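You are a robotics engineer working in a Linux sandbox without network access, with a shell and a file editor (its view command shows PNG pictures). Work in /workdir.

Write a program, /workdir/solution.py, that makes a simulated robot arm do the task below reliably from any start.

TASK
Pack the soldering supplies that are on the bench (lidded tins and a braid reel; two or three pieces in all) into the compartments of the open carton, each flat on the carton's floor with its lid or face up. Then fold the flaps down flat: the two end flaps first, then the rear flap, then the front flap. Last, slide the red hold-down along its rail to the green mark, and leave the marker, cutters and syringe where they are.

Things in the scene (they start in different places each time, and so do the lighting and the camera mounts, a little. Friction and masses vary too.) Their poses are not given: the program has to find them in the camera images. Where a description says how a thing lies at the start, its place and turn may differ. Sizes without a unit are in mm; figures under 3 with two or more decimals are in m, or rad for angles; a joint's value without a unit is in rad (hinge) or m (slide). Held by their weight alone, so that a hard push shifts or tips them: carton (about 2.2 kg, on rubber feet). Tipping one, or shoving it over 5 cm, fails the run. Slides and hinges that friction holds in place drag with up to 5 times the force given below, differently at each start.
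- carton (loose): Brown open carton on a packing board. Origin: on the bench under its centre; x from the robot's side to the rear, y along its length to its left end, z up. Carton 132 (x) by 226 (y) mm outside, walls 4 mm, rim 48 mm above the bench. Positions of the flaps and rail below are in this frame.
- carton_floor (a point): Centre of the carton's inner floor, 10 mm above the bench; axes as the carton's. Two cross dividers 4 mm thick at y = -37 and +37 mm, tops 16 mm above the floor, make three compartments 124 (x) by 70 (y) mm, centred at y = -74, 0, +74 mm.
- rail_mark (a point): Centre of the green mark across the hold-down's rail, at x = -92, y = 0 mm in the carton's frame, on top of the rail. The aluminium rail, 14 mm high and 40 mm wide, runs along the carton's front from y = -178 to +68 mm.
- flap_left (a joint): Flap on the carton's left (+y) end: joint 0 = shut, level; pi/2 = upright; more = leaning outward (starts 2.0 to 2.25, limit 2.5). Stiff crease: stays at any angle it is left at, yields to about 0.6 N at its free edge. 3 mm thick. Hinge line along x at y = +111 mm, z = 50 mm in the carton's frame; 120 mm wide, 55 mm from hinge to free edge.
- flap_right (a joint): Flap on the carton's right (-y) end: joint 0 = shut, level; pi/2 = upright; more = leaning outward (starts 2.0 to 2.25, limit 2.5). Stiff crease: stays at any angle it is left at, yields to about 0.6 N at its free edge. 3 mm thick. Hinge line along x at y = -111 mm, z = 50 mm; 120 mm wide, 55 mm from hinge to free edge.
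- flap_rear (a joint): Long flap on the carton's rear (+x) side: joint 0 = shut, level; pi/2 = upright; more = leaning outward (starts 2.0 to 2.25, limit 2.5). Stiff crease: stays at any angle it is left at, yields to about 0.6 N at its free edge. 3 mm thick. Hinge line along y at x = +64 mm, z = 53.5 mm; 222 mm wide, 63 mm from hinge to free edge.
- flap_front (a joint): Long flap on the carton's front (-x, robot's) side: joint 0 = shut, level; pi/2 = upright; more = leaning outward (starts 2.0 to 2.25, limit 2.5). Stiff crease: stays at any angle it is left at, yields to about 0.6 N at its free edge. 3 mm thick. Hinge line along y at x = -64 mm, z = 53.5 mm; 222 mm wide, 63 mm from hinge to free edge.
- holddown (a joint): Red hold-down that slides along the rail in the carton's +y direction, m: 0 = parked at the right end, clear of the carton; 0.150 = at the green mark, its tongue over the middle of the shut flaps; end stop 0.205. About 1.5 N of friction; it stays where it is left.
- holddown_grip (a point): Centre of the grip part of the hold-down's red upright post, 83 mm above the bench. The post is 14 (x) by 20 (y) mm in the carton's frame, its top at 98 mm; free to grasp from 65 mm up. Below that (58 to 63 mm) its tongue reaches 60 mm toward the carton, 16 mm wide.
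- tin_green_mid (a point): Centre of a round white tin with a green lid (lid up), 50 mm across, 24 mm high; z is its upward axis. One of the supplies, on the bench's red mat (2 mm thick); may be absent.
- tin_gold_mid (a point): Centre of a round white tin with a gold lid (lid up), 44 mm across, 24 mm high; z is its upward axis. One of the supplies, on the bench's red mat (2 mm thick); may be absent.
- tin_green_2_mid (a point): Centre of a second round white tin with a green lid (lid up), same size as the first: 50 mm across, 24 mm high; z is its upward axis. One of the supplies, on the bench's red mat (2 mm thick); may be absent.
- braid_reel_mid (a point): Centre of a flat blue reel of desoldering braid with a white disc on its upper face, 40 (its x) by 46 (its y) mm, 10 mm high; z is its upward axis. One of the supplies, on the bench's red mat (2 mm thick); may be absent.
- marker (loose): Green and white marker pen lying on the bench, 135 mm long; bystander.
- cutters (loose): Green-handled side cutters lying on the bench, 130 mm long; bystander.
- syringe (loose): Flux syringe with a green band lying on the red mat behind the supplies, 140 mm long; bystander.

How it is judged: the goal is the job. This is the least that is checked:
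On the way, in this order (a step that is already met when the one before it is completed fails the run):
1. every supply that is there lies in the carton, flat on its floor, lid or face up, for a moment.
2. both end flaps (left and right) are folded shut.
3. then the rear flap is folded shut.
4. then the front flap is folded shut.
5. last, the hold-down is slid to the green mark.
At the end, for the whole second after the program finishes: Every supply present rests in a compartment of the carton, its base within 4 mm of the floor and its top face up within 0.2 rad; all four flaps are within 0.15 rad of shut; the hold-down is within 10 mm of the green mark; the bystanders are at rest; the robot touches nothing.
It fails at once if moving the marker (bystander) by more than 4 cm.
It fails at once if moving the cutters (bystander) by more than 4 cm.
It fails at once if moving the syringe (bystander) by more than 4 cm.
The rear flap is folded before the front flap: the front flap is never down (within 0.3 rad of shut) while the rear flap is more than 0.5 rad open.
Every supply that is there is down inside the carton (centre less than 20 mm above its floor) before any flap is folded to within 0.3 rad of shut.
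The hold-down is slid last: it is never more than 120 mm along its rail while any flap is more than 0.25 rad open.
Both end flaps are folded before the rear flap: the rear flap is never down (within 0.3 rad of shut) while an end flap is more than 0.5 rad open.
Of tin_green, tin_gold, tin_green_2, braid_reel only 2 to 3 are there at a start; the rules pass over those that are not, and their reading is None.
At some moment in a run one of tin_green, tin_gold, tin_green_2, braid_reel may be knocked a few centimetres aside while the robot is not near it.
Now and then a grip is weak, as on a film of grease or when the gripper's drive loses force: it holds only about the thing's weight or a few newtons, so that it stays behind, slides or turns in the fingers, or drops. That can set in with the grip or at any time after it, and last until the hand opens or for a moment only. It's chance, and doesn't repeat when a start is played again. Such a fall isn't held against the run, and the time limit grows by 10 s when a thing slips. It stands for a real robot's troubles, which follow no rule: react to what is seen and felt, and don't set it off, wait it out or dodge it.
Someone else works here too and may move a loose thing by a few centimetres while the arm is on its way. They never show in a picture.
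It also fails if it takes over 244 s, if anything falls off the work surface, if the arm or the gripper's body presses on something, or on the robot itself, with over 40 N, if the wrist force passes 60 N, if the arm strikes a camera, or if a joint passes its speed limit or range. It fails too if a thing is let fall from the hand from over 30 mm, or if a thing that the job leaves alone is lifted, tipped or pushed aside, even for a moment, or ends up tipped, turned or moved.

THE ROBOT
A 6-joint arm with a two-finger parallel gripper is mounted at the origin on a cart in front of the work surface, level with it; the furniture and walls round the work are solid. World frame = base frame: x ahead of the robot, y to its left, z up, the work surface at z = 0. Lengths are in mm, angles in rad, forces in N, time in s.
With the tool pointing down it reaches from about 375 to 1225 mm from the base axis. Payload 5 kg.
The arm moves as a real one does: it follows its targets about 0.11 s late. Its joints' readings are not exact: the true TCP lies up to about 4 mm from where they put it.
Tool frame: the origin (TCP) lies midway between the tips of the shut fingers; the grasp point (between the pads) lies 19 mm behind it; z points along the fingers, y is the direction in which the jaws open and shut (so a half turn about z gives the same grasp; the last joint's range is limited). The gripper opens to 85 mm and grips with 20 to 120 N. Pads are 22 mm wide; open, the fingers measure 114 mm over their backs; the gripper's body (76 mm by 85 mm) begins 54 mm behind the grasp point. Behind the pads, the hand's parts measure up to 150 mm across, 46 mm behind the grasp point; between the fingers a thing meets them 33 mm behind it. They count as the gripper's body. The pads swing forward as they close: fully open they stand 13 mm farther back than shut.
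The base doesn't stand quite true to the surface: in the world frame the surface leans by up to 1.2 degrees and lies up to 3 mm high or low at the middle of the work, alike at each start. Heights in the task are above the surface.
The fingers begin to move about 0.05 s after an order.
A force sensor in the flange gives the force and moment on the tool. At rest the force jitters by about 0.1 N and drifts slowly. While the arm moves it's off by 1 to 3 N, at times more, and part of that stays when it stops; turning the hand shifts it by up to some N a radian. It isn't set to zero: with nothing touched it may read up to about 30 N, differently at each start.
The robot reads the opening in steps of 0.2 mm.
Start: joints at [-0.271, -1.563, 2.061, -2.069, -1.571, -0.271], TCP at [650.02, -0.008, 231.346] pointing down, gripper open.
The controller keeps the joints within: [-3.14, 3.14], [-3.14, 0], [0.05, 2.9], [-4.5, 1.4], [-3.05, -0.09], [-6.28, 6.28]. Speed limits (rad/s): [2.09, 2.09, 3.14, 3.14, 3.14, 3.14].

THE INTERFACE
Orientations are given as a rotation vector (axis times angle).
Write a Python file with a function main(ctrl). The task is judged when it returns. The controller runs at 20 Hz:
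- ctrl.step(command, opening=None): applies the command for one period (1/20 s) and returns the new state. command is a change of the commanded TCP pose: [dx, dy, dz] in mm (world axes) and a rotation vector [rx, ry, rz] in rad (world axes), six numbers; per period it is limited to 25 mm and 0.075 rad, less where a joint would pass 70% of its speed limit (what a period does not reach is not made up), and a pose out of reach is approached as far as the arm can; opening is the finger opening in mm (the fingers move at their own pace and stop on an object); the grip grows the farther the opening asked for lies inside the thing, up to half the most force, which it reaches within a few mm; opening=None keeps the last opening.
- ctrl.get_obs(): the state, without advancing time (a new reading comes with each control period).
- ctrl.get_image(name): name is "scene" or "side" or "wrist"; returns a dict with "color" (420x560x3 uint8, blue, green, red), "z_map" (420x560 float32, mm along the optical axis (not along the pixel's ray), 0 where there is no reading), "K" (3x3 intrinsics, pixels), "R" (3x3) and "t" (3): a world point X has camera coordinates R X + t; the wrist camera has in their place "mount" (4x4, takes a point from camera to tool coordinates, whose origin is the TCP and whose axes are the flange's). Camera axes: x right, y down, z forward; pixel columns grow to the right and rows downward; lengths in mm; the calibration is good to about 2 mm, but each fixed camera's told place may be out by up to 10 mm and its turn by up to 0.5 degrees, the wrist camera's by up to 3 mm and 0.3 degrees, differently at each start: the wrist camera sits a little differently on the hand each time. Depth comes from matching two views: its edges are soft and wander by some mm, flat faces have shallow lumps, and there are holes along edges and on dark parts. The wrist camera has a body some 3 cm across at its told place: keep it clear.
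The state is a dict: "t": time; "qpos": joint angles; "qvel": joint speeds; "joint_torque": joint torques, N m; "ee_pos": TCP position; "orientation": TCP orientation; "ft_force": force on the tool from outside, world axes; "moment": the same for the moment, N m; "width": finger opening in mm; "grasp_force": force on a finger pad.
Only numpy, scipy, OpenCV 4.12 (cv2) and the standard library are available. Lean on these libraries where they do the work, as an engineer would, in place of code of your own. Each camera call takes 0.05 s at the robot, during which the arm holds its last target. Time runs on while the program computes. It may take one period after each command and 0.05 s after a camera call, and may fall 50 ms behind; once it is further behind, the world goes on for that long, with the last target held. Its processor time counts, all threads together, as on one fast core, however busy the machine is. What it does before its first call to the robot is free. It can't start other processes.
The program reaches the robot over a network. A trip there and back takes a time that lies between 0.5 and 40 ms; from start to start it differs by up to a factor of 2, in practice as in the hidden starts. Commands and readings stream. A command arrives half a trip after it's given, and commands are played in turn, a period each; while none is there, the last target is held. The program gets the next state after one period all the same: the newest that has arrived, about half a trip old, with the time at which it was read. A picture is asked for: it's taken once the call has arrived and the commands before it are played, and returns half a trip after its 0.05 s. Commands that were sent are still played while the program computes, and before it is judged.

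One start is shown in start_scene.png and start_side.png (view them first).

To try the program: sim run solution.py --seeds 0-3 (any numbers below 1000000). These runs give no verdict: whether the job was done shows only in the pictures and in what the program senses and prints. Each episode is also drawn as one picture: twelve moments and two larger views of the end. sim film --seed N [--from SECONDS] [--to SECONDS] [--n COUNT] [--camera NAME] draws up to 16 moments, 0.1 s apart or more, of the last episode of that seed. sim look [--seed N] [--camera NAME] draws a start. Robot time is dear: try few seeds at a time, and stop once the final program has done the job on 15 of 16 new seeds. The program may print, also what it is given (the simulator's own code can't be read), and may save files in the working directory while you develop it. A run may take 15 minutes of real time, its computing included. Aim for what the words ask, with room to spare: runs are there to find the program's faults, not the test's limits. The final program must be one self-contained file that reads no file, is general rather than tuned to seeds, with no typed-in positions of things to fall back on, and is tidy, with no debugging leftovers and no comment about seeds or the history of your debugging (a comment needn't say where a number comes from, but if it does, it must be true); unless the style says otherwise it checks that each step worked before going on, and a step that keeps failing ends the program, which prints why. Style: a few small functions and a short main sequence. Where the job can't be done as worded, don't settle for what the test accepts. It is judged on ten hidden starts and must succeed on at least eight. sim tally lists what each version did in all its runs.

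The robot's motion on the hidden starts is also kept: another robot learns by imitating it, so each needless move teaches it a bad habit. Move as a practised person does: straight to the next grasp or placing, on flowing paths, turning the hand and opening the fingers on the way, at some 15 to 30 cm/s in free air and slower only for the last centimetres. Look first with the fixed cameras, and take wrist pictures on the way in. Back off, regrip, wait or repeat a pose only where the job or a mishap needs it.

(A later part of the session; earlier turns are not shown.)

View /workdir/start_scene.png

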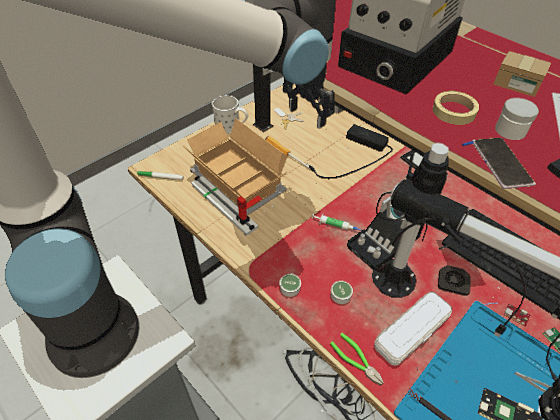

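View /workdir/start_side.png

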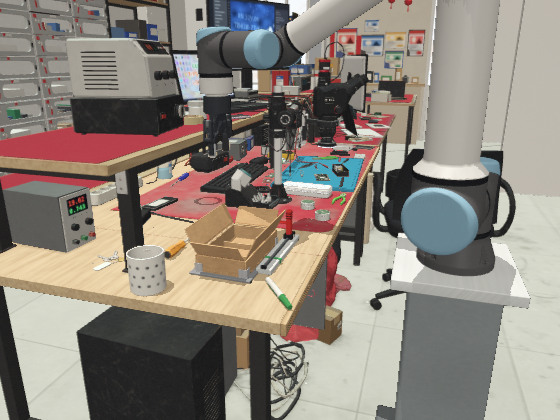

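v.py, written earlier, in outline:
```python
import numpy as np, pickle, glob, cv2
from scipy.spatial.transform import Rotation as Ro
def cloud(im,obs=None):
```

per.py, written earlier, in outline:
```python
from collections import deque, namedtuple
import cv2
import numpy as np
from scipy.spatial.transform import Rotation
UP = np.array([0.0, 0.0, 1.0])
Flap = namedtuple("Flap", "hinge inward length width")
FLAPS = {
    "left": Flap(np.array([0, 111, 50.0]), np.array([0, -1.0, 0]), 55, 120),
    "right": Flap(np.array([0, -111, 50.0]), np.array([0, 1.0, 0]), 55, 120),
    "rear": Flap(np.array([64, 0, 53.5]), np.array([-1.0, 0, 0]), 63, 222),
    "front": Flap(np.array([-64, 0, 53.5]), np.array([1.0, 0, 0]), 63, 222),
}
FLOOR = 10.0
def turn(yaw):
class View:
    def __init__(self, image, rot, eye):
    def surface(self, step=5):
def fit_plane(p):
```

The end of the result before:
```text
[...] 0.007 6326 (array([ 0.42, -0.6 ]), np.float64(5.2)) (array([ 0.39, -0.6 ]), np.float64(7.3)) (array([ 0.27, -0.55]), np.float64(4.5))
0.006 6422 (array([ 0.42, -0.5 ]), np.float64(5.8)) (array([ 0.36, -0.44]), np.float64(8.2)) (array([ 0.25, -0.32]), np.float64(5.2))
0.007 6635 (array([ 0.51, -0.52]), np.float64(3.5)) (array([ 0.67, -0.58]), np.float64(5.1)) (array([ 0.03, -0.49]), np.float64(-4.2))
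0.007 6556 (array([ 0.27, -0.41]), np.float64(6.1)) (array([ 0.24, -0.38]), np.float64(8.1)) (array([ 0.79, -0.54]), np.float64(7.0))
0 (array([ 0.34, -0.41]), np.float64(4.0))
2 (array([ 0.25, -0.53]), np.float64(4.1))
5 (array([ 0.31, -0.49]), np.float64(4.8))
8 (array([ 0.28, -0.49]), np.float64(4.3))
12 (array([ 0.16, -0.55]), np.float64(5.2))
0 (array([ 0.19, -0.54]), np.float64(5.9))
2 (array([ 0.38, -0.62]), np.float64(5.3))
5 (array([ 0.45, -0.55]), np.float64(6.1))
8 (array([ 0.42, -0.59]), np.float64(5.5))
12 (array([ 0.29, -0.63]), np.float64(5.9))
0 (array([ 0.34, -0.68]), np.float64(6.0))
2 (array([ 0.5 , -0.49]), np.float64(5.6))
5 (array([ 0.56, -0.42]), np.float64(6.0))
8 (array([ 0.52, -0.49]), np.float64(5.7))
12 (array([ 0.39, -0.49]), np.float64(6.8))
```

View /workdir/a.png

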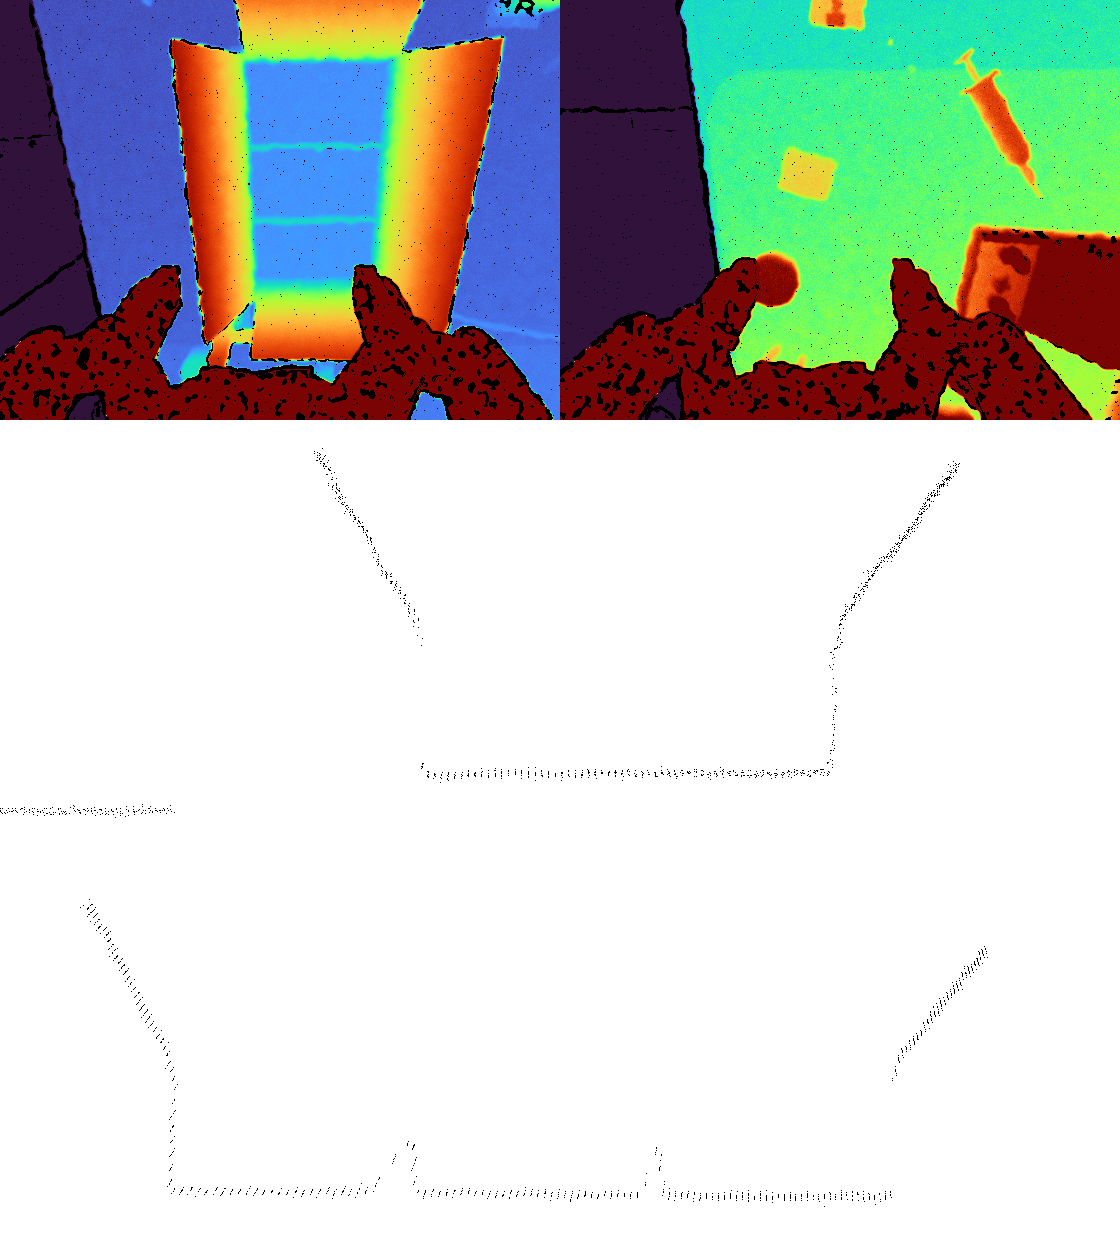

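```bash
cd /workdir; cat > t2.py <<'E'
from v import *
from per import *
D=[pickle.load(open(f,'rb')) for f in sorted(glob.glob('data/s_*'))]
def wv(im,o):
    R=Ro.from_rotvec(o['orientation']).as_matrix();M=im['mount']
    return View(im,R@M[:3,:3],R@M[:3,3]+o['ee_pos'])
rows=[];res=[]
for k,d in enumerate(D):
    im=d['wrist'];M=im['mount'];w=View(im,M[:3,:3],M[:3,3])
    P=w.points;ok=w.valid&(P[...,2]<10)&(P[...,2]>-60)&(np.abs(P[...,0])<25)
    p=P[ok];c=im['color'][ok]
    if k in(0,10,11):
        img=np.full((500,1800,3),255,np.uint8)
        for q,cc in zip(p,c):
            cc=tuple(int(x) for x in cc)
            cv2.circle(img,(int(500+q[1]*7),int(450+q[2]*7)),1,cc); cv2.circle(img,(int(1200+q[0]*7),int(450+q[2]*7)),1,cc)
        cv2.line(img,(0,450-91),(1800,450-91),(0,0,255));cv2.line(img,(1277,0),(1277,500),(0,0,255))
        for s in(-1,1):cv2.line(img,(int(500+s*42.7*7),0),(int(500+s*42.7*7),500),(0,0,255))
        img[:400,1400:]=cv2.resize(im['color'][250:330,110:190],None,fx=5,fy=5,interpolation=cv2.INTER_NEAREST)
        rows.append(img)
    pp,n,h=wv(im,d['obs']).surface();cf=fit_plane(pp[(h[:,0]>165)]);tz=cf@[600,-150,1]
    inner=(np.abs(p[:,0])<6)&(p[:,2]>-42)&(p[:,2]<-22)&(np.abs(np.abs(p[:,1])-42.7)<6)
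    yl,yr=np.median(p[inner&(p[:,1]<0),1]),np.median(p[inner&(p[:,1]>0),1]); y0=(yl+yr)/2
    side=(p[:,2]>-45)&(p[:,2]<-20)&(np.abs(np.abs(p[:,1]-y0)-47)<2)
    x0=np.median(p[side,0])
    # silhouette
    dark=(im['color'].max(2)<255)&w.valid&(P[...,2]<40)
    Q=M[:3,3]+w.rays*((x0-M[0,3])/w.rays[...,0])[...,None]
    e=dark&(np.abs(np.abs(Q[...,1]-y0)-46.5)<2.5)&(np.abs(Q[...,2]+13)<15)
    zt=[np.percentile(Q[e&(s*Q[...,1]>0),2],97) for s in(-1,1)]
    res.append([tz,y0,yr-yl,x0,*zt]); print(np.round(res[-1],1))
res=np.array(res);r=res[:,0]-res[:,4:].mean(1)*-1;print(res[:,0].std(),r.std(),r.round(1))
cv2.imwrite('a.png',np.vstack(rows))
E
python3 t2.py
```

View /workdir/a.png

```text
[  8.1   0.2  85.1  11.3 -20.1 -18.2]
[  8.1  -1.9  85.2   9.8 -19.4 -17.6]
[  4.6   1.1  86.2   8.9 -17.8 -16.9]
[  4.7   0.5  86.2   8.3 -15.8 -16.5]
[  6.4   0.8  85.3  13.  -14.7 -15.7]
[  5.    0.   85.   11.5 -15.9 -15.9]
[  6.8   0.9  85.4   8.6 -15.5 -17.3]
[  7.8  -0.3  85.7  11.8 -20.1 -18.2]
[  5.4  -1.6  85.2   9.  -15.3 -15.3]
[  5.6   1.3  86.2  10.6 -17.  -16.1]
[  3.4   0.7  86.2   8.9 -16.  -16.9]
[ 10.9   1.5  85.   11.3 -19.3 -18.2]
[  8.9  -2.7  85.6  11.4 -18.6 -20.3]
[  8.9  -0.5  85.3   9.6 -18.1 -20.7]
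[  9.2  -0.5  85.2  12.6 -18.8 -17.8]
[  9.7   0.3  85.2   9.4 -18.7 -18.7]
[  7.2  -1.4  85.4  10.2 -17.3 -17.1]
[  9.3   0.3  85.   11.4 -18.5 -17.6]
2.0351128844580573 1.320208924623594 [-11.1 -10.4 -12.8 -11.4  -8.8 -10.9  -9.6 -11.3  -9.9 -10.9 -13.   -7.9
 -10.6 -10.6  -9.1  -9.  -10.   -8.8]
```

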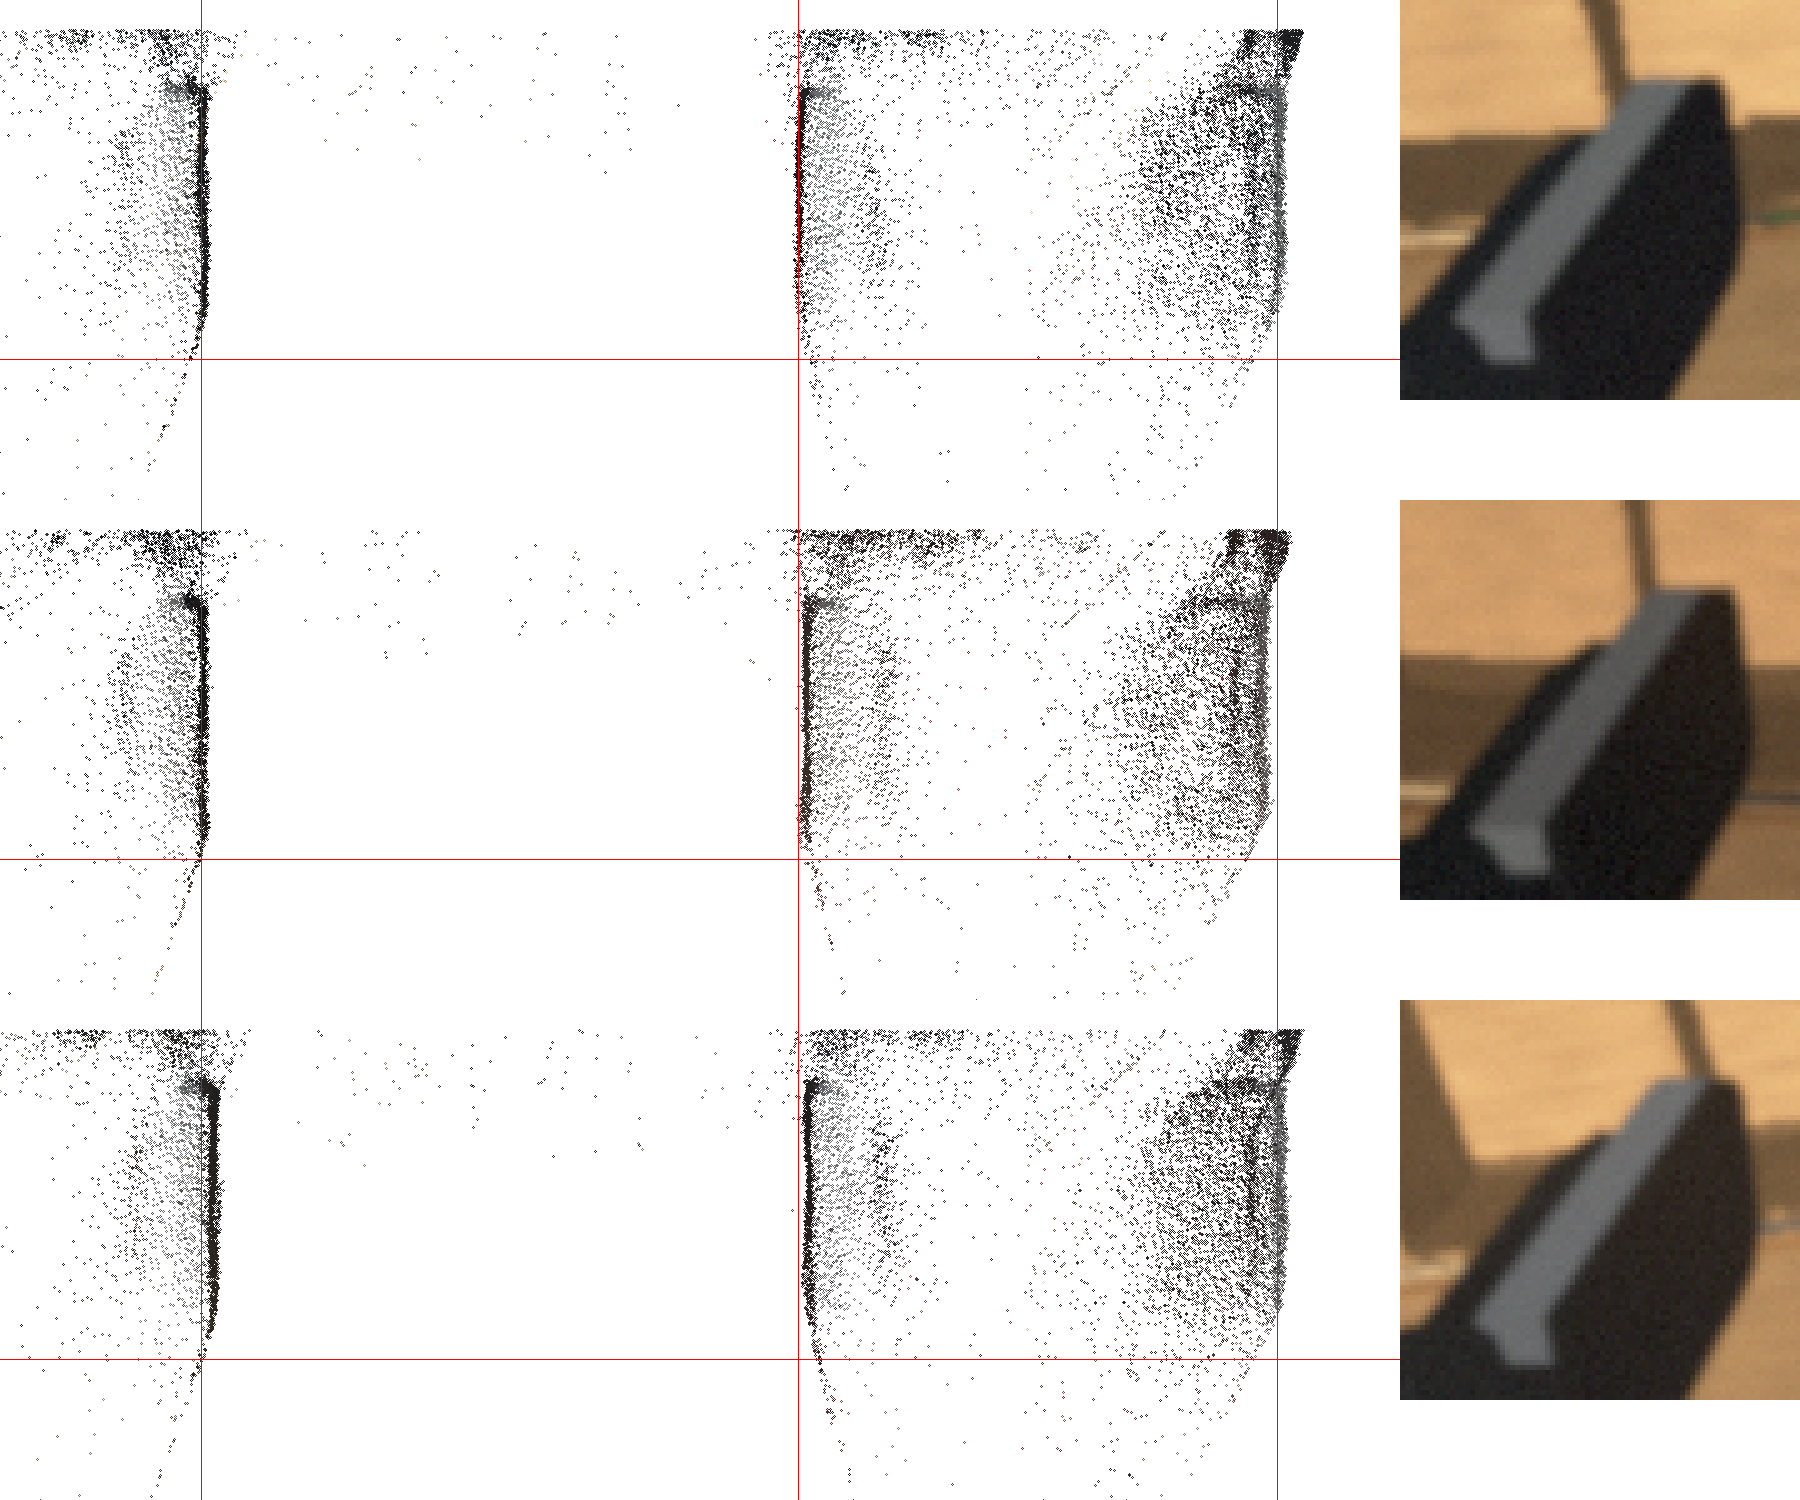

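```bash
cd /workdir; cat > t2.py <<'E'
from v import *
from per import *
from scipy import ndimage
D=[pickle.load(open(f,'rb')) for f in sorted(glob.glob('data/s_*'))]
def wv(im,o):
    R=Ro.from_rotvec(o['orientation']).as_matrix();M=im['mount']
    return View(im,R@M[:3,:3],R@M[:3,3]+o['ee_pos'])
res=[]
for k,d in enumerate(D):
    im=d['wrist'];M=im['mount'];w=View(im,M[:3,:3],M[:3,3]);K=im['K']
    P=w.points;ok=w.valid&(P[...,2]<10)&(P[...,2]>-60)&(np.abs(P[...,0])<25)
    p=P[ok]
    pp,n,h=wv(im,d['obs']).surface();cf=fit_plane(pp[(h[:,0]>165)]);tz=cf@[650,-120,1]
    inner=(np.abs(p[:,0])<6)&(p[:,2]>-42)&(p[:,2]<-22)&(np.abs(np.abs(p[:,1])-42.7)<6)
    yl,yr=np.median(p[inner&(p[:,1]<0),1]),np.median(p[inner&(p[:,1]>0),1]); y0=(yl+yr)/2
    side=(p[:,2]>-45)&(p[:,2]<-20)&(np.abs(np.abs(p[:,1]-y0)-47)<2)
    x0=np.median(p[side,0])
    side2=(p[:,2]>-48)&(p[:,2]<-22)&(np.abs(np.abs(p[:,1]-y0)-44)<2)
    x1=np.percentile(p[side2,0],85)
    zs=np.arange(-65,0,.1);ys=np.r_[-47:-44:4j,44:47:4j]+y0
    G=np.stack(np.broadcast_arrays(x1,ys[:,None],zs),-1)
    c=(G-M[:3,3])@M[:3,:3];uv=(c@K.T);uv=(uv[...,:2]/uv[...,2:]).astype(np.float32)
    prof=cv2.remap(im['color'].astype(np.float32),uv,None,cv2.INTER_LINEAR).mean(0)
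    g=ndimage.gaussian_filter1d(prof,6,axis=0,order=1)
    root=zs[np.argmax(g.sum(1)*(zs<-44))];tip=zs[np.argmax(np.abs(g).sum(1)*(zs>-22))]
    res.append([tz,y0,x0,x1,root,tip,tip-root]); print(np.round(res[-1],1))
res=np.array(res);print(res.mean(0),res.std(0))
for j in(4,5): print((res[:,0]+res[:,j]).std(),(res[:,0]+res[:,j]).round(1))
E
python3 t2.py
```

```text
[  8.2   0.2  11.3  11.3 -55.2 -18.   37.2]
[  8.2  -1.9   9.8   9.9 -54.6 -16.6  38. ]
[  4.7   1.1   8.9   8.9 -54.4 -16.8  37.6]
[  4.7   0.5   8.3   8.3 -53.  -14.9  38.1]
[  6.5   0.8  13.   13.  -52.5 -14.4  38.1]
[  5.1   0.   11.5  11.5 -51.7 -13.6  38.1]
[  6.7   0.9   8.6   8.7 -52.9 -15.4  37.5]
[  8.   -0.3  11.8  11.9 -55.6 -17.5  38.1]
[  5.5  -1.6   9.    9.  -52.4 -14.3  38.1]
[  5.9   1.3  10.6  10.5 -54.5 -15.5  39. ]
[  3.6   0.7   8.9   8.7 -53.6 -14.9  38.7]
[ 11.1   1.5  11.3  11.5 -55.7 -18.3  37.4]
[  8.8  -2.7  11.4  11.4 -55.6 -17.6  38. ]
[  8.8  -0.5   9.6   9.5 -55.5 -16.9  38.6]
[  9.2  -0.5  12.6  12.7 -55.7 -17.3  38.4]
[  9.7   0.3   9.4   9.6 -56.2 -18.4  37.8]
[  7.5  -1.4  10.2  10.2 -54.  -15.9  38.1]
[  9.3   0.3  11.4  11.4 -55.2 -17.3  37.9]
[  7.29929637  -0.07623567  10.41992633  10.43745809 -54.35
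 -16.31111111  38.03888889] [2.00955517 1.15153492 1.38092243 1.4100233  1.3313527  1.44448718
 0.4411335 ]
1.3013705319552855 [-47.  -46.4 -49.7 -48.3 -46.  -46.6 -46.2 -47.6 -46.9 -48.6 -50.  -44.6
 -46.8 -46.7 -46.5 -46.5 -46.5 -45.9]
1.190571337278134 [ -9.8  -8.4 -12.1 -10.2  -7.9  -8.5  -8.7  -9.5  -8.8  -9.6 -11.3  -7.2
  -8.8  -8.1  -8.1  -8.7  -8.4  -8. ]
```

```bash
cd /workdir; cat > t3.py <<'E'
from v import *
from per import *
D=[pickle.load(open(f,'rb')) for f in sorted(glob.glob('data/s_*'))]
PP=[];S=[]
for k,d in enumerate(D):
    im=d['scene'];s=View(im,im['R'].T,-im['R'].T@im['t']);p2,n2,h2=s.surface(2)
    kk=(p2[:,0]>340)&(p2[:,0]<720)&(np.abs(p2[:,1])<400)
    c=fit_plane(p2[kk]);p2[:,2]-=p2[:,:2]@c[:2]+c[2];PP.append(p2)
    H,Sa,V=cv2.split(s.hsv);P=s.points;z=P[...,2]-P[...,:2]@c[:2]-c[2]
    reg=s.valid&(P[...,0]>330)&(P[...,0]<600)&(P[...,1]>-400)&(P[...,1]<0)&(z<45)
    for name,m in dict(green=(H>45)&(H<85)&(Sa>40)&(V>30),gold=(H>=19)&(H<32)&(Sa>125),blue=(H>100)&(H<128)&(Sa>80)).items():
        m=cv2.morphologyEx((m&reg).astype(np.uint8),cv2.MORPH_CLOSE,np.ones((3,3)))
        n,l,st,ce=cv2.connectedComponentsWithStats(m)
        for i in range(1,n):
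            if st[i,4]>60:
                q=P[(l==i)&s.valid];zz=np.median(q[:,2]);r=s.rays[l==i];q=s.eye+r*((zz-s.eye[2])/r[:,2:]);rect=cv2.minAreaRect(q[:,:2].astype(np.float32))
                if min(rect[1])>25 and max(rect[1])<60: S.append(rect[0]);print(k,name,np.round(rect[0]),np.round(rect[1]),round(np.median(z[l==i])),np.median(s.hsv[l==i],0))
img=np.full((1400,1800,3),255,np.uint8)
for j,(a,b) in enumerate([(30,100),(100,180),(180,270),(270,340),(340,450)]):
    sub=np.full((700,600,3),255,np.uint8)
    for x in range(350,650,50): cv2.line(sub,((x-350)*2,0),((x-350)*2,700),(255,200,200));cv2.putText(sub,str(x),((x-350)*2,12),0,.4,(0,0,0))
    for y in range(-450,-100,50): cv2.line(sub,(0,(-100-y)*2),(600,(-100-y)*2),(255,200,200));cv2.putText(sub,str(y),(0,(-100-y)*2),0,.4,(0,0,0))
    for p in PP[:8]:
        for q in p[(p[:,2]>a)&(p[:,2]<b)]: cv2.circle(sub,(int((q[0]-350)*2),int((-100-q[1])*2)),1,(0,0,0),-1)
    for q in S: cv2.circle(sub,(int((q[0]-350)*2),int((-100-q[1])*2)),4,(0,0,255),-1)
    cv2.putText(sub,f'{a}-{b}',(50,60),0,1,(0,0,0))
    img[j//3*700:j//3*700+700,j%3*600:j%3*600+600]=sub
cv2.imwrite('a.png',img)
E
python3 t3.py
```

View /workdir/a.png

```text
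0 green [ 430. -171.] [37. 38.] 27 [ 62.  61. 135.]
0 green [ 396. -288.] [37. 40.] 22 [ 62.  61. 135.]
1 green [ 460. -253.] [40. 41.] 23 [ 55.  68. 133.]
1 gold [ 479. -348.] [32. 30.] 25 [ 23. 147. 207.]
2 green [411. -89.] [37. 37.] 25 [ 53.  53. 136.]
2 green [ 467. -282.] [38. 39.] 24 [ 55.  53. 132.]
2 blue [ 518. -201.] [41. 36.] 7 [117.  91. 105.]
3 green [ 467. -137.] [37. 40.] 23 [ 60.5  58.  135. ]
3 gold [ 479. -295.] [33. 29.] 22 [ 23. 148. 120.]
3 blue [420. -30.] [38. 43.] 7 [110. 127. 182.]
4 green [ 409. -182.] [40. 41.] 18 [ 56.  64. 131.]
4 green [ 484. -326.] [38. 40.] 22 [ 56.  66. 140.]
4 gold [ 427. -273.] [29. 32.] 22 [ 23. 146. 215.]
5 gold [ 434. -133.] [29. 29.] 21 [ 22.  144.5 148. ]
5 blue [ 436. -225.] [44. 36.] 7 [112. 112. 177.]
6 green [ 485. -263.] [36. 38.] 21 [ 60.  60. 125.]
6 green [ 390. -311.] [39. 38.] 21 [ 61.  62. 121.]
7 green [ 481. -125.] [38. 40.] 18 [ 63.   64.5 120. ]
7 gold [ 511. -209.] [30. 27.] 26 [ 24. 146. 186.]
7 blue [ 445. -290.] [43. 38.] 7 [110. 136. 169.]
8 blue [ 511. -285.] [36. 41.] 7 [113. 104. 169.]
9 green [ 463. -192.] [38. 37.] 23 [ 62.  58. 142.]
9 green [ 455. -341.] [37. 38.] 23 [ 62.  60. 145.]
9 blue [ 404. -135.] [40. 43.] 7 [110. 129. 180.]
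10 green [ 506. -157.] [35. 37.] 20 [ 46.  58. 130.]
10 gold [ 442. -224.] [31. 27.] 23 [ 23. 139. 198.]
10 blue [ 407. -100.] [36. 42.] 8 [113.  97. 175.]
11 green [ 534. -178.] [39. 38.] 21 [ 63.  62. 128.]
11 green [ 413. -229.] [37. 39.] 23 [ 63.  62. 128.]
11 blue [ 488. -297.] [40. 43.] 8 [110. 132. 177.]
12 green [ 502. -172.] [37. 37.] 22 [ 61.  61. 135.]
12 green [ 503. -291.] [39. 38.] 26 [ 61.  60. 137.]
12 blue [ 401. -231.] [39. 43.] 7 [110. 129. 186.]
13 green [ 447. -306.] [36. 39.] 26 [ 60.  60. 141.]
13 gold [ 422. -192.] [28. 30.] 26 [ 24. 142. 214.]
14 green [ 434. -221.] [38. 40.] 22 [ 53.  68. 137.]
14 gold [ 478. -375.] [29. 32.] 24 [ 22. 148. 217.]
14 blue [ 498. -274.] [44. 37.] 8 [110. 117. 178.]
15 green [ 490. -364.] [39. 38.] 21 [ 49.  58. 133.]
15 blue [ 498. -179.] [29. 47.] 5 [113. 108. 170.]
16 green [ 408. -256.] [39. 39.] 24 [ 59.   64.5 123. ]
16 gold [ 480. -371.] [30. 29.] 25 [ 23. 146. 192.]
17 green [ 473. -343.] [41. 38.] 23 [ 61.  61. 122.]
17 gold [ 505. -219.] [26. 32.] 23 [ 24. 141. 188.]
17 blue [559. -96.] [39. 44.] 7 [110. 126. 168.]
```

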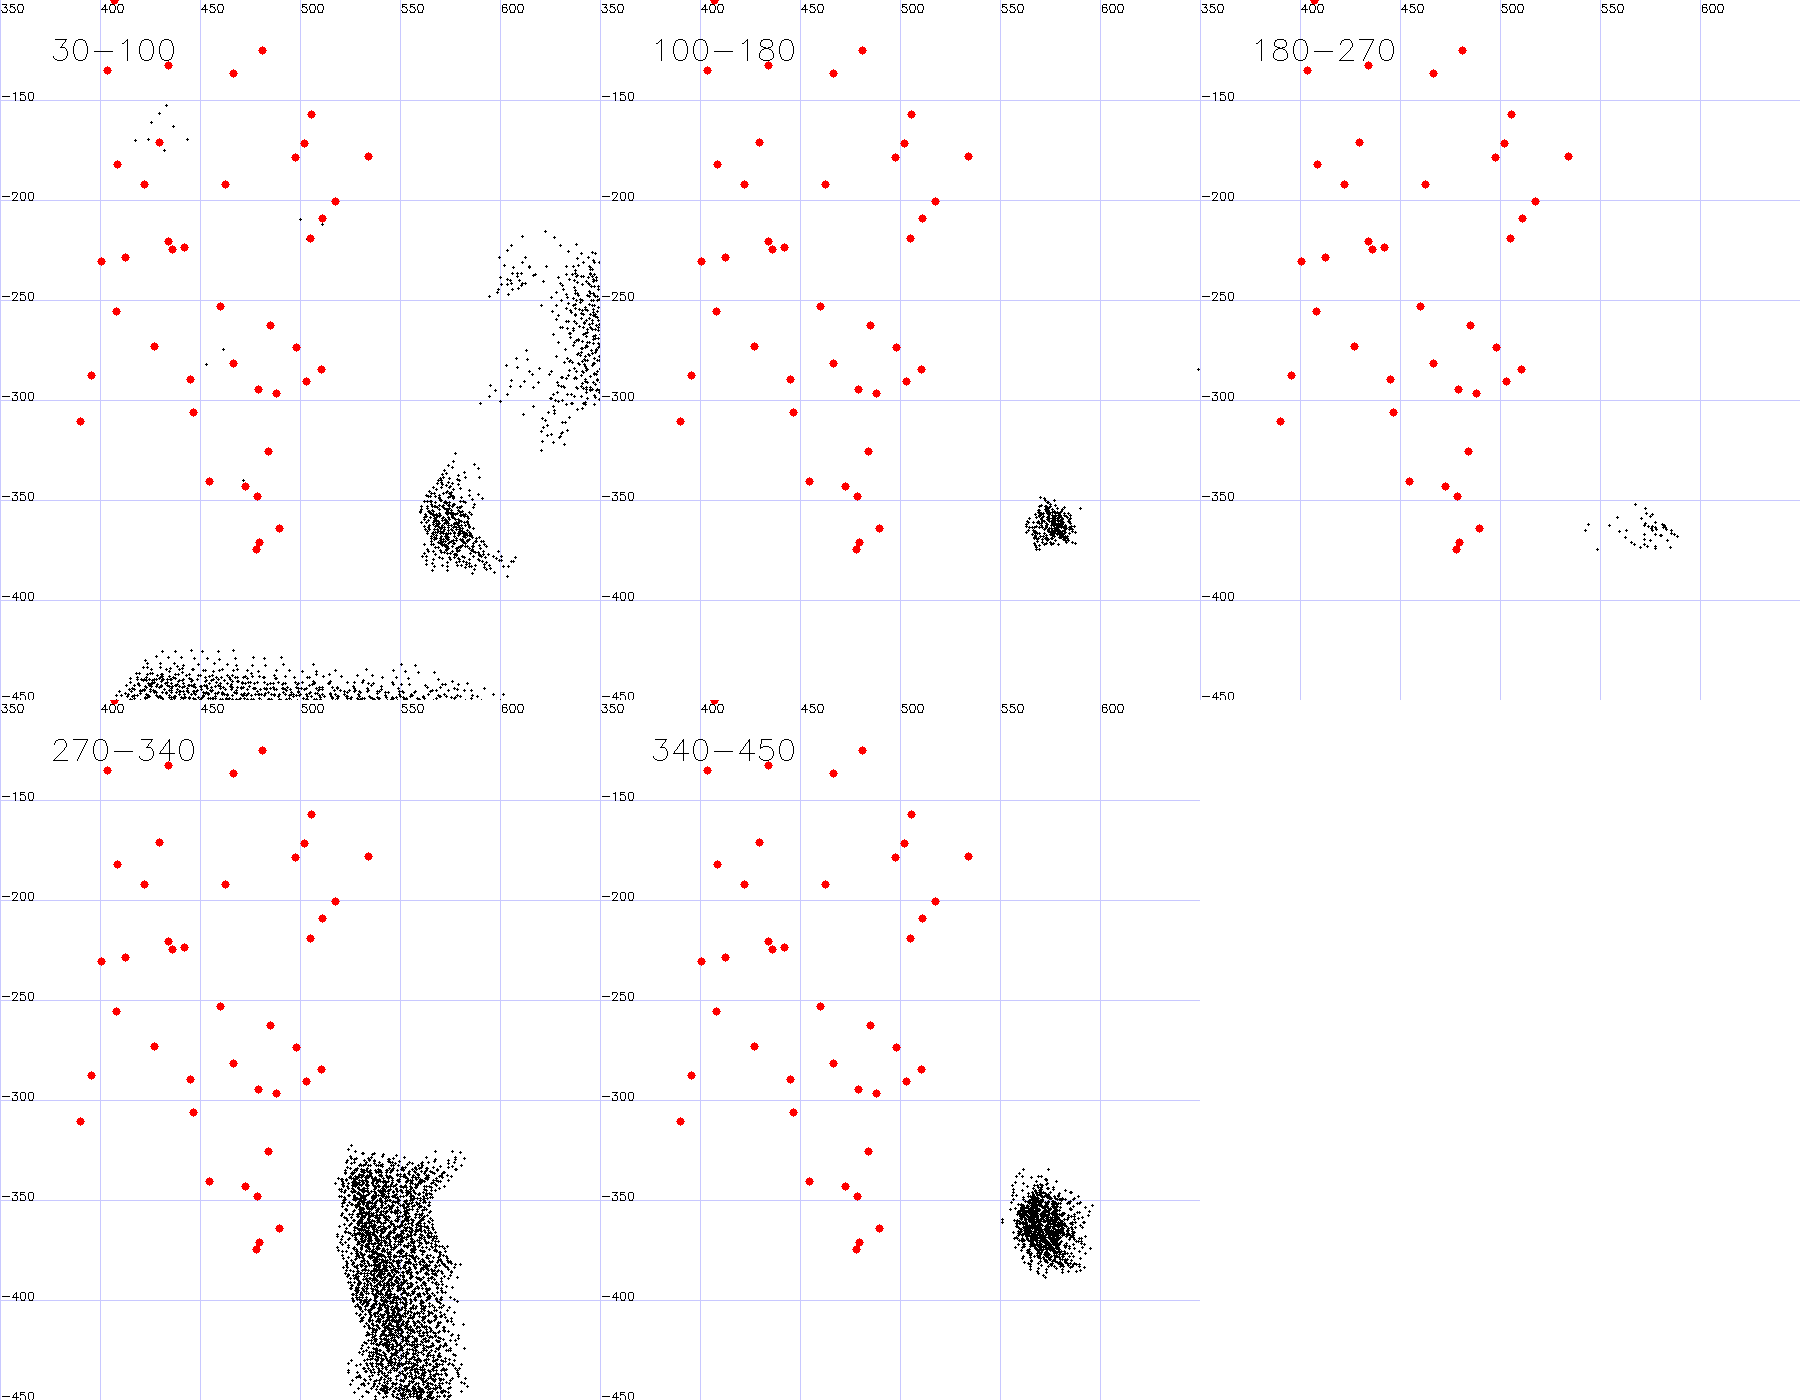

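```bash
cd /workdir; cat > per.py <<'E'
"""Pack the soldering supplies into the carton, fold its flaps and slide the hold-down over them.

Lengths are in mm, angles in rad. Planning is done in the bench frame: the world frame levelled
to the work surface. A hand pose is (x, y, z, yaw, lean): yaw is the heading of the hand's camera
side, and lean tilts the hand toward that side.
"""
from collections import deque, namedtuple

import cv2
import numpy as np
from scipy import ndimage
from scipy.spatial.transform import Rotation

cv2.setNumThreads(1)
UP = np.array([0.0, 0.0, 1.0])

# The carton, in its own frame.
Flap = namedtuple("Flap", "hinge inward length width")
FLAPS = {
    "right": Flap(np.array([0, -111, 50.0]), np.array([0, 1.0, 0]), 55, 120),
    "left": Flap(np.array([0, 111, 50.0]), np.array([0, -1.0, 0]), 55, 120),
    "rear": Flap(np.array([64, 0, 53.5]), np.array([-1.0, 0, 0]), 63, 222),
    "front": Flap(np.array([-64, 0, 53.5]), np.array([1.0, 0, 0]), 63, 222),
}
FLAP_THICKNESS = 3.0
FLOOR = 10.0
COMPARTMENTS = (74.0, 0.0, -74.0)
RAIL_X, RAIL_TOP = -92.0, 14.0
POST_PARKED_Y, POST_TOP = -150.0, 98.0

# The supplies: greatest width, height, and width of the coloured top face.
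Kind = namedtuple("Kind", "width height face")
KINDS = {"green": Kind(50, 24, 41), "gold": Kind(44, 24, 34), "blue": Kind(46, 10, 43)}
Supply = namedtuple("Supply", "colour centre up yaw")

# Hue range, least saturation and least brightness.
COLOURS = {
    "green": (34, 90, 28, 30), "gold": (20, 32, 120, 40), "blue": (98, 130, 60, 30),
    "brown": (8, 26, 50, 25), "red": (172, 6, 150, 30),
}

PAD_HALF = 11.0


class Failure(Exception):
    """A step of the job that cannot be completed."""


def turn(yaw):
    return Rotation.from_rotvec(yaw * UP).as_matrix()


def pad_retreat(opening):
    """How far the fingertips stand behind the TCP at this opening."""
    return 57.2 - np.sqrt(57.5 ** 2 - (opening / 2 - 5.7) ** 2)


# ---------------------------------------------------------------- seeing

class View:
    """A colour and depth picture as 3-D points, given the camera's axes and place."""

    def __init__(self, image, axes, eye):
        K, depth = image["K"], image["z_map"]
        v, u = np.indices(depth.shape, np.float32)
        self.rays = cv2.transform(cv2.merge([u, v, np.ones_like(u)]), axes @ np.linalg.inv(K))
        self.eye = eye
        self.points = self.rays * depth[..., None] + eye.astype(np.float32)
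        self.valid = depth > 0
        self.hsv = cv2.cvtColor(cv2.GaussianBlur(image["color"], (3, 3), 0), cv2.COLOR_BGR2HSV)

    def mask(self, colour):
        low, high, saturation, brightness = COLOURS[colour]
        h, s, v = cv2.split(self.hsv)
        hue = (h >= low) & (h <= high) if low < high else (h >= low) | (h <= high)
        return hue & (s >= saturation) & (v >= brightness)

    def surface(self, colour=None, stride=5):
        """Thinned points and their normals, without the smear along depth edges."""
        p = self.points[::stride, ::stride]
        keep = ndimage.binary_erosion(self.valid[::stride, ::stride])
        normals = np.cross(np.gradient(p, axis=0), np.gradient(p, axis=1))
        normals /= np.linalg.norm(normals, axis=2, keepdims=True) + 1e-9
        sight = self.eye - p
        keep &= np.sum(normals * sight, axis=2) > 0.25 * np.linalg.norm(sight, axis=2)
        if colour:
            keep &= self.mask(colour)[::stride, ::stride]
        return p[keep], normals[keep]

    def on_plane(self, rows, cols, point, normal=UP):
        """Where the rays of some pixels meet a plane."""
        rays = self.rays[rows, cols]
        return self.eye + rays * ((point - self.eye) @ normal / (rays @ normal))[:, None]


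def mount_error(image, opening):
    """How far the wrist camera misplaces the hand's own finger pads, in tool coordinates."""
    axes, eye = image["mount"][:3, :3], image["mount"][:3, 3]
    view = View(image, axes, eye)
    tip = -pad_retreat(opening)
    p = view.points[view.valid]
    p = p[(p[:, 2] > tip - 32) & (p[:, 2] < tip - 10) & (np.abs(p[:, 0]) < 25)]
    inner = p[(np.abs(p[:, 0]) < 6) & (np.abs(np.abs(p[:, 1]) - opening / 2) < 6), 1]
    dy = (np.median(inner[inner < 0]) + np.median(inner[inner > 0])) / 2
    side = np.median(p[np.abs(np.abs(p[:, 1] - dy) - opening / 2 - 4) < 2, 0])
    # The pads' sides are grey strips; their two ends show as steps in the colour picture.
    along = np.arange(-50, 10, 0.1)
    across = np.outer([-1, 1], opening / 2 + np.arange(1.5, 5)).reshape(-1, 1)
    strip = np.stack(np.broadcast_arrays(side, dy + across, tip + along), axis=-1)
    pixels = (strip - eye) @ axes @ image["K"].T
    pixels = (pixels[..., :2] / pixels[..., 2:]).astype(np.float32)
    profile = cv2.remap(image["color"].astype(np.float32), pixels, None, cv2.INTER_LINEAR).mean(axis=0)
    step = np.abs(ndimage.gaussian_filter1d(profile, 6, axis=0, order=1)).sum(axis=1)
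    ends = np.sqrt(step[380:] * step[:-380])    # the strips are 38 mm long
    return np.array([side - PAD_HALF, dy, along[380 + np.argmax(ends)]])


def bench_frame(points):
    """Axes and origin of the work surface, from points that mostly lie on or above it."""
    points = points[np.abs(points[:, 2]) < 30]
    terms = np.c_[points[:, :2], np.ones(len(points))]
    counts, edges = np.histogram(points[:, 2], 15)
    plane = np.array([0, 0, edges[np.argmax(counts)] + 2])
    for gate in (6, 5, 4, 3, 3, 2):
        near = np.abs(terms @ plane - points[:, 2]) < gate
        plane = np.linalg.lstsq(terms[near], points[near, 2], rcond=None)[0]
    return Rotation.from_rotvec([plane[1], -plane[0], 0]).as_matrix(), plane[2] * UP


class Carton:
    """The carton's pose and flap angles, kept up to date by fitting its faces to pictures."""

    def __init__(self, views):
        p = np.vstack([view.surface("brown", stride=2)[0] for view in views])
        p = p[(p[:, 2] > 45) & (p[:, 2] < 90) & (np.abs(p[:, :2]).max(axis=1) < 1000)]
        cells = ((p[:, :2] + 1000) / 5).astype(int)
        grid = np.zeros((400, 400), int)
        np.add.at(grid, tuple(cells.T), 1)
        labels = ndimage.label(ndimage.binary_dilation(grid > 1, iterations=2))[0][tuple(cells.T)]
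        if np.count_nonzero(labels) < 200:
            raise Failure("the carton is not in sight")
        walls = p[labels == np.argmax(np.bincount(labels[labels > 0])), :2]
        centre, _, degrees = cv2.minAreaRect(walls.astype(np.float32))
        self.origin = np.array([*centre, 0.0])
        self.yaw = np.radians((degrees + 45) % 90 - 45)
        self.angles = dict.fromkeys(FLAPS, 2.12)

    def local(self, points):
        return (points - self.origin) @ turn(self.yaw)

    def bench(self, points):
        return np.asarray(points) @ turn(self.yaw).T + self.origin

    def faces(self):
        """Flaps, floor and walls as slabs: centres, axes (the last is the normal), half sizes."""
        slabs = []
        for name, flap in FLAPS.items():
            radial = flap.inward * np.cos(self.angles[name]) + UP * np.sin(self.angles[name])
            hinge = np.cross(flap.inward, UP)
            slabs.append((flap.hinge + radial * flap.length / 2, [radial, np.cross(np.cross(hinge, radial), radial), np.cross(hinge, radial)],
                          [flap.length / 2, flap.width / 2, FLAP_THICKNESS / 2]))
        x, y, z = np.eye(3)
        slabs.append((FLOOR * z, [x, y, z], [62, 109, 0]))
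        for sign in (-1, 1):
            slabs.append(([sign * 64, 0, 29], [y, z, x], [109, 19, 2]))
            slabs.append(([0, sign * 111, 29], [x, z, y], [62, 19, 2]))
        return [np.array(column, float) for column in zip(*slabs)]

    def track(self, view):
        """Point-to-plane fit; whatever the picture does not show keeps its value."""
        points, normals = view.surface("brown", stride=6)
        near = (np.abs(self.local(points) - 65 * UP) < [160, 200, 60]).all(axis=1)
        points, normals = points[near], normals[near]
        for gate in (50, 40, 25, 15, 10, 6, 5, 5):
            q = self.local(points)
            centres, axes, half = self.faces()
            facing = np.sign(np.sum((self.local(view.eye) - centres) * axes[:, 2], axis=1))
            outward = axes[:, 2] * facing[:, None]
            offset = (q @ axes.reshape(-1, 3).T).reshape(len(q), -1, 3) - np.einsum("fij,fj->fi", axes, centres)
            gap = offset[..., 2] * facing - half[:, 2]
            beyond = np.maximum(np.abs(offset[..., :2]) - half[:, :2] + 4, 0)
            distance = np.sqrt(gap ** 2 + np.sum(beyond ** 2, axis=2))
            agree = normals @ turn(self.yaw) @ outward.T
            face = np.argmin(distance + 300 * (1 - agree), axis=1)
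            index = np.arange(len(q))
            good = (distance[index, face] < gate) & (agree[index, face] > 0.93)
            index, face = index[good], face[good]
            n = outward[face]
            swing = (offset[index, face, 0] + half[face, 0]) * facing[face]
            jacobian = np.c_[n, np.cross(q[index], n)[:, 2], (face[:, None] == np.arange(4)) * swing[:, None]]
            damping = np.diag([1, 1, 1, 50, 30, 30, 30, 30.0]) ** 2
            step = np.linalg.solve(jacobian.T @ jacobian + damping, jacobian.T @ gap[index, face])
            self.origin = self.bench(step[:3])
            self.yaw += step[3]
            for name, change in zip(FLAPS, step[4:]):
                self.angles[name] += change
        self.dbg = (len(points), len(index), np.std(gap[index, face]), np.bincount(face, minlength=9))
        if len(index) < 100:
            raise Failure("lost sight of the carton")
E
cat > t4.py <<'E'
from v import *
from per import *
import time
np.set_printoptions(precision=2,suppress=True,linewidth=200)
def wv(im,o,err,B,O):
    R=Ro.from_rotvec(o['orientation']).as_matrix();M=im['mount']
    return View(im,B.T@R@M[:3,:3],B.T@(R@(M[:3,3]-err)+o['ee_pos']-O))
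def setup(w,o,s):
    err=mount_error(w,o['width'])
    B,O=bench_frame(wv(w,o,err,np.eye(3),np.zeros(3)).surface('brown')[0])
    sv=View(s,s['R'].T,-s['R'].T@s['t']);p=sv.surface()[0];p=p[(np.abs(p[:,1])<400)&(p[:,0]<750)&(p[:,0]>300)]
    B2,O2=bench_frame(p)
    sv=View(s,B2.T@s['R'].T,B2.T@(-s['R'].T@s['t']-O2))
    W=wv(w,o,err,B,O)
    c=Carton([W]);i=np.r_[c.origin,c.yaw];t=time.time();c.track(W);t=time.time()-t
    print(err,B[:2,2]*57.3,O[2].round(1),'init',i,'fit',c.origin,round(c.yaw,3),np.array(list(c.angles.values())),c.dbg,round(t,3))
    return err,B,O,c,sv
if __name__=='__main__':
  D=[pickle.load(open(f,'rb')) for f in sorted(glob.glob('data/s_*'))]
  for d in D: setup(d['wrist'],d['obs'],d['scene'])
  M=[pickle.load(open(f,'rb')) for f in sorted(glob.glob('data/m_*'))]
  for log,pics in M:
    err,B,O,c,sv=setup(pics[0][1],pics[0][3],pics[1][1])
    for n,im,b,a in pics[2:10]:
        c.track(wv(im,a,err,B,O));print('  ',round(a['t']-b['t'],3),(a['ee_pos']-b['ee_pos'])[1].round(1),c.origin,round(c.yaw,3),np.array(list(c.angles.values())),c.dbg)
E
python3 t4.py
```

```text
[ 0.32  0.16 -4.3 ] [-0.34  0.34] -2.7 init [576.9  126.76   0.     0.07] fit [574.01 128.89   0.4 ] 0.072 [2.18 2.08 2.19 2.05] (814, 610, np.float64(0.9406988792884426), array([ 34, 130,  65,  88, 213,  33,   0,   0,  47])) 0.009
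Traceback (most recent call last):
  File "/workdir/t4.py", line 20, in <module>
    for d in D: setup(d['wrist'],d['obs'],d['scene'])
                ~~~~~^^^^^^^^^^^^^^^^^^^^^^^^^^^^^^^^
  File "/workdir/t4.py", line 15, in setup
    c=Carton([W]);i=np.r_[c.origin,c.yaw];t=time.time();c.track(W);t=time.time()-t
                                                        ~~~~~~~^^^
  File "/workdir/per.py", line 199, in track
    raise Failure("lost sight of the carton")
per.Failure: lost sight of the carton
```

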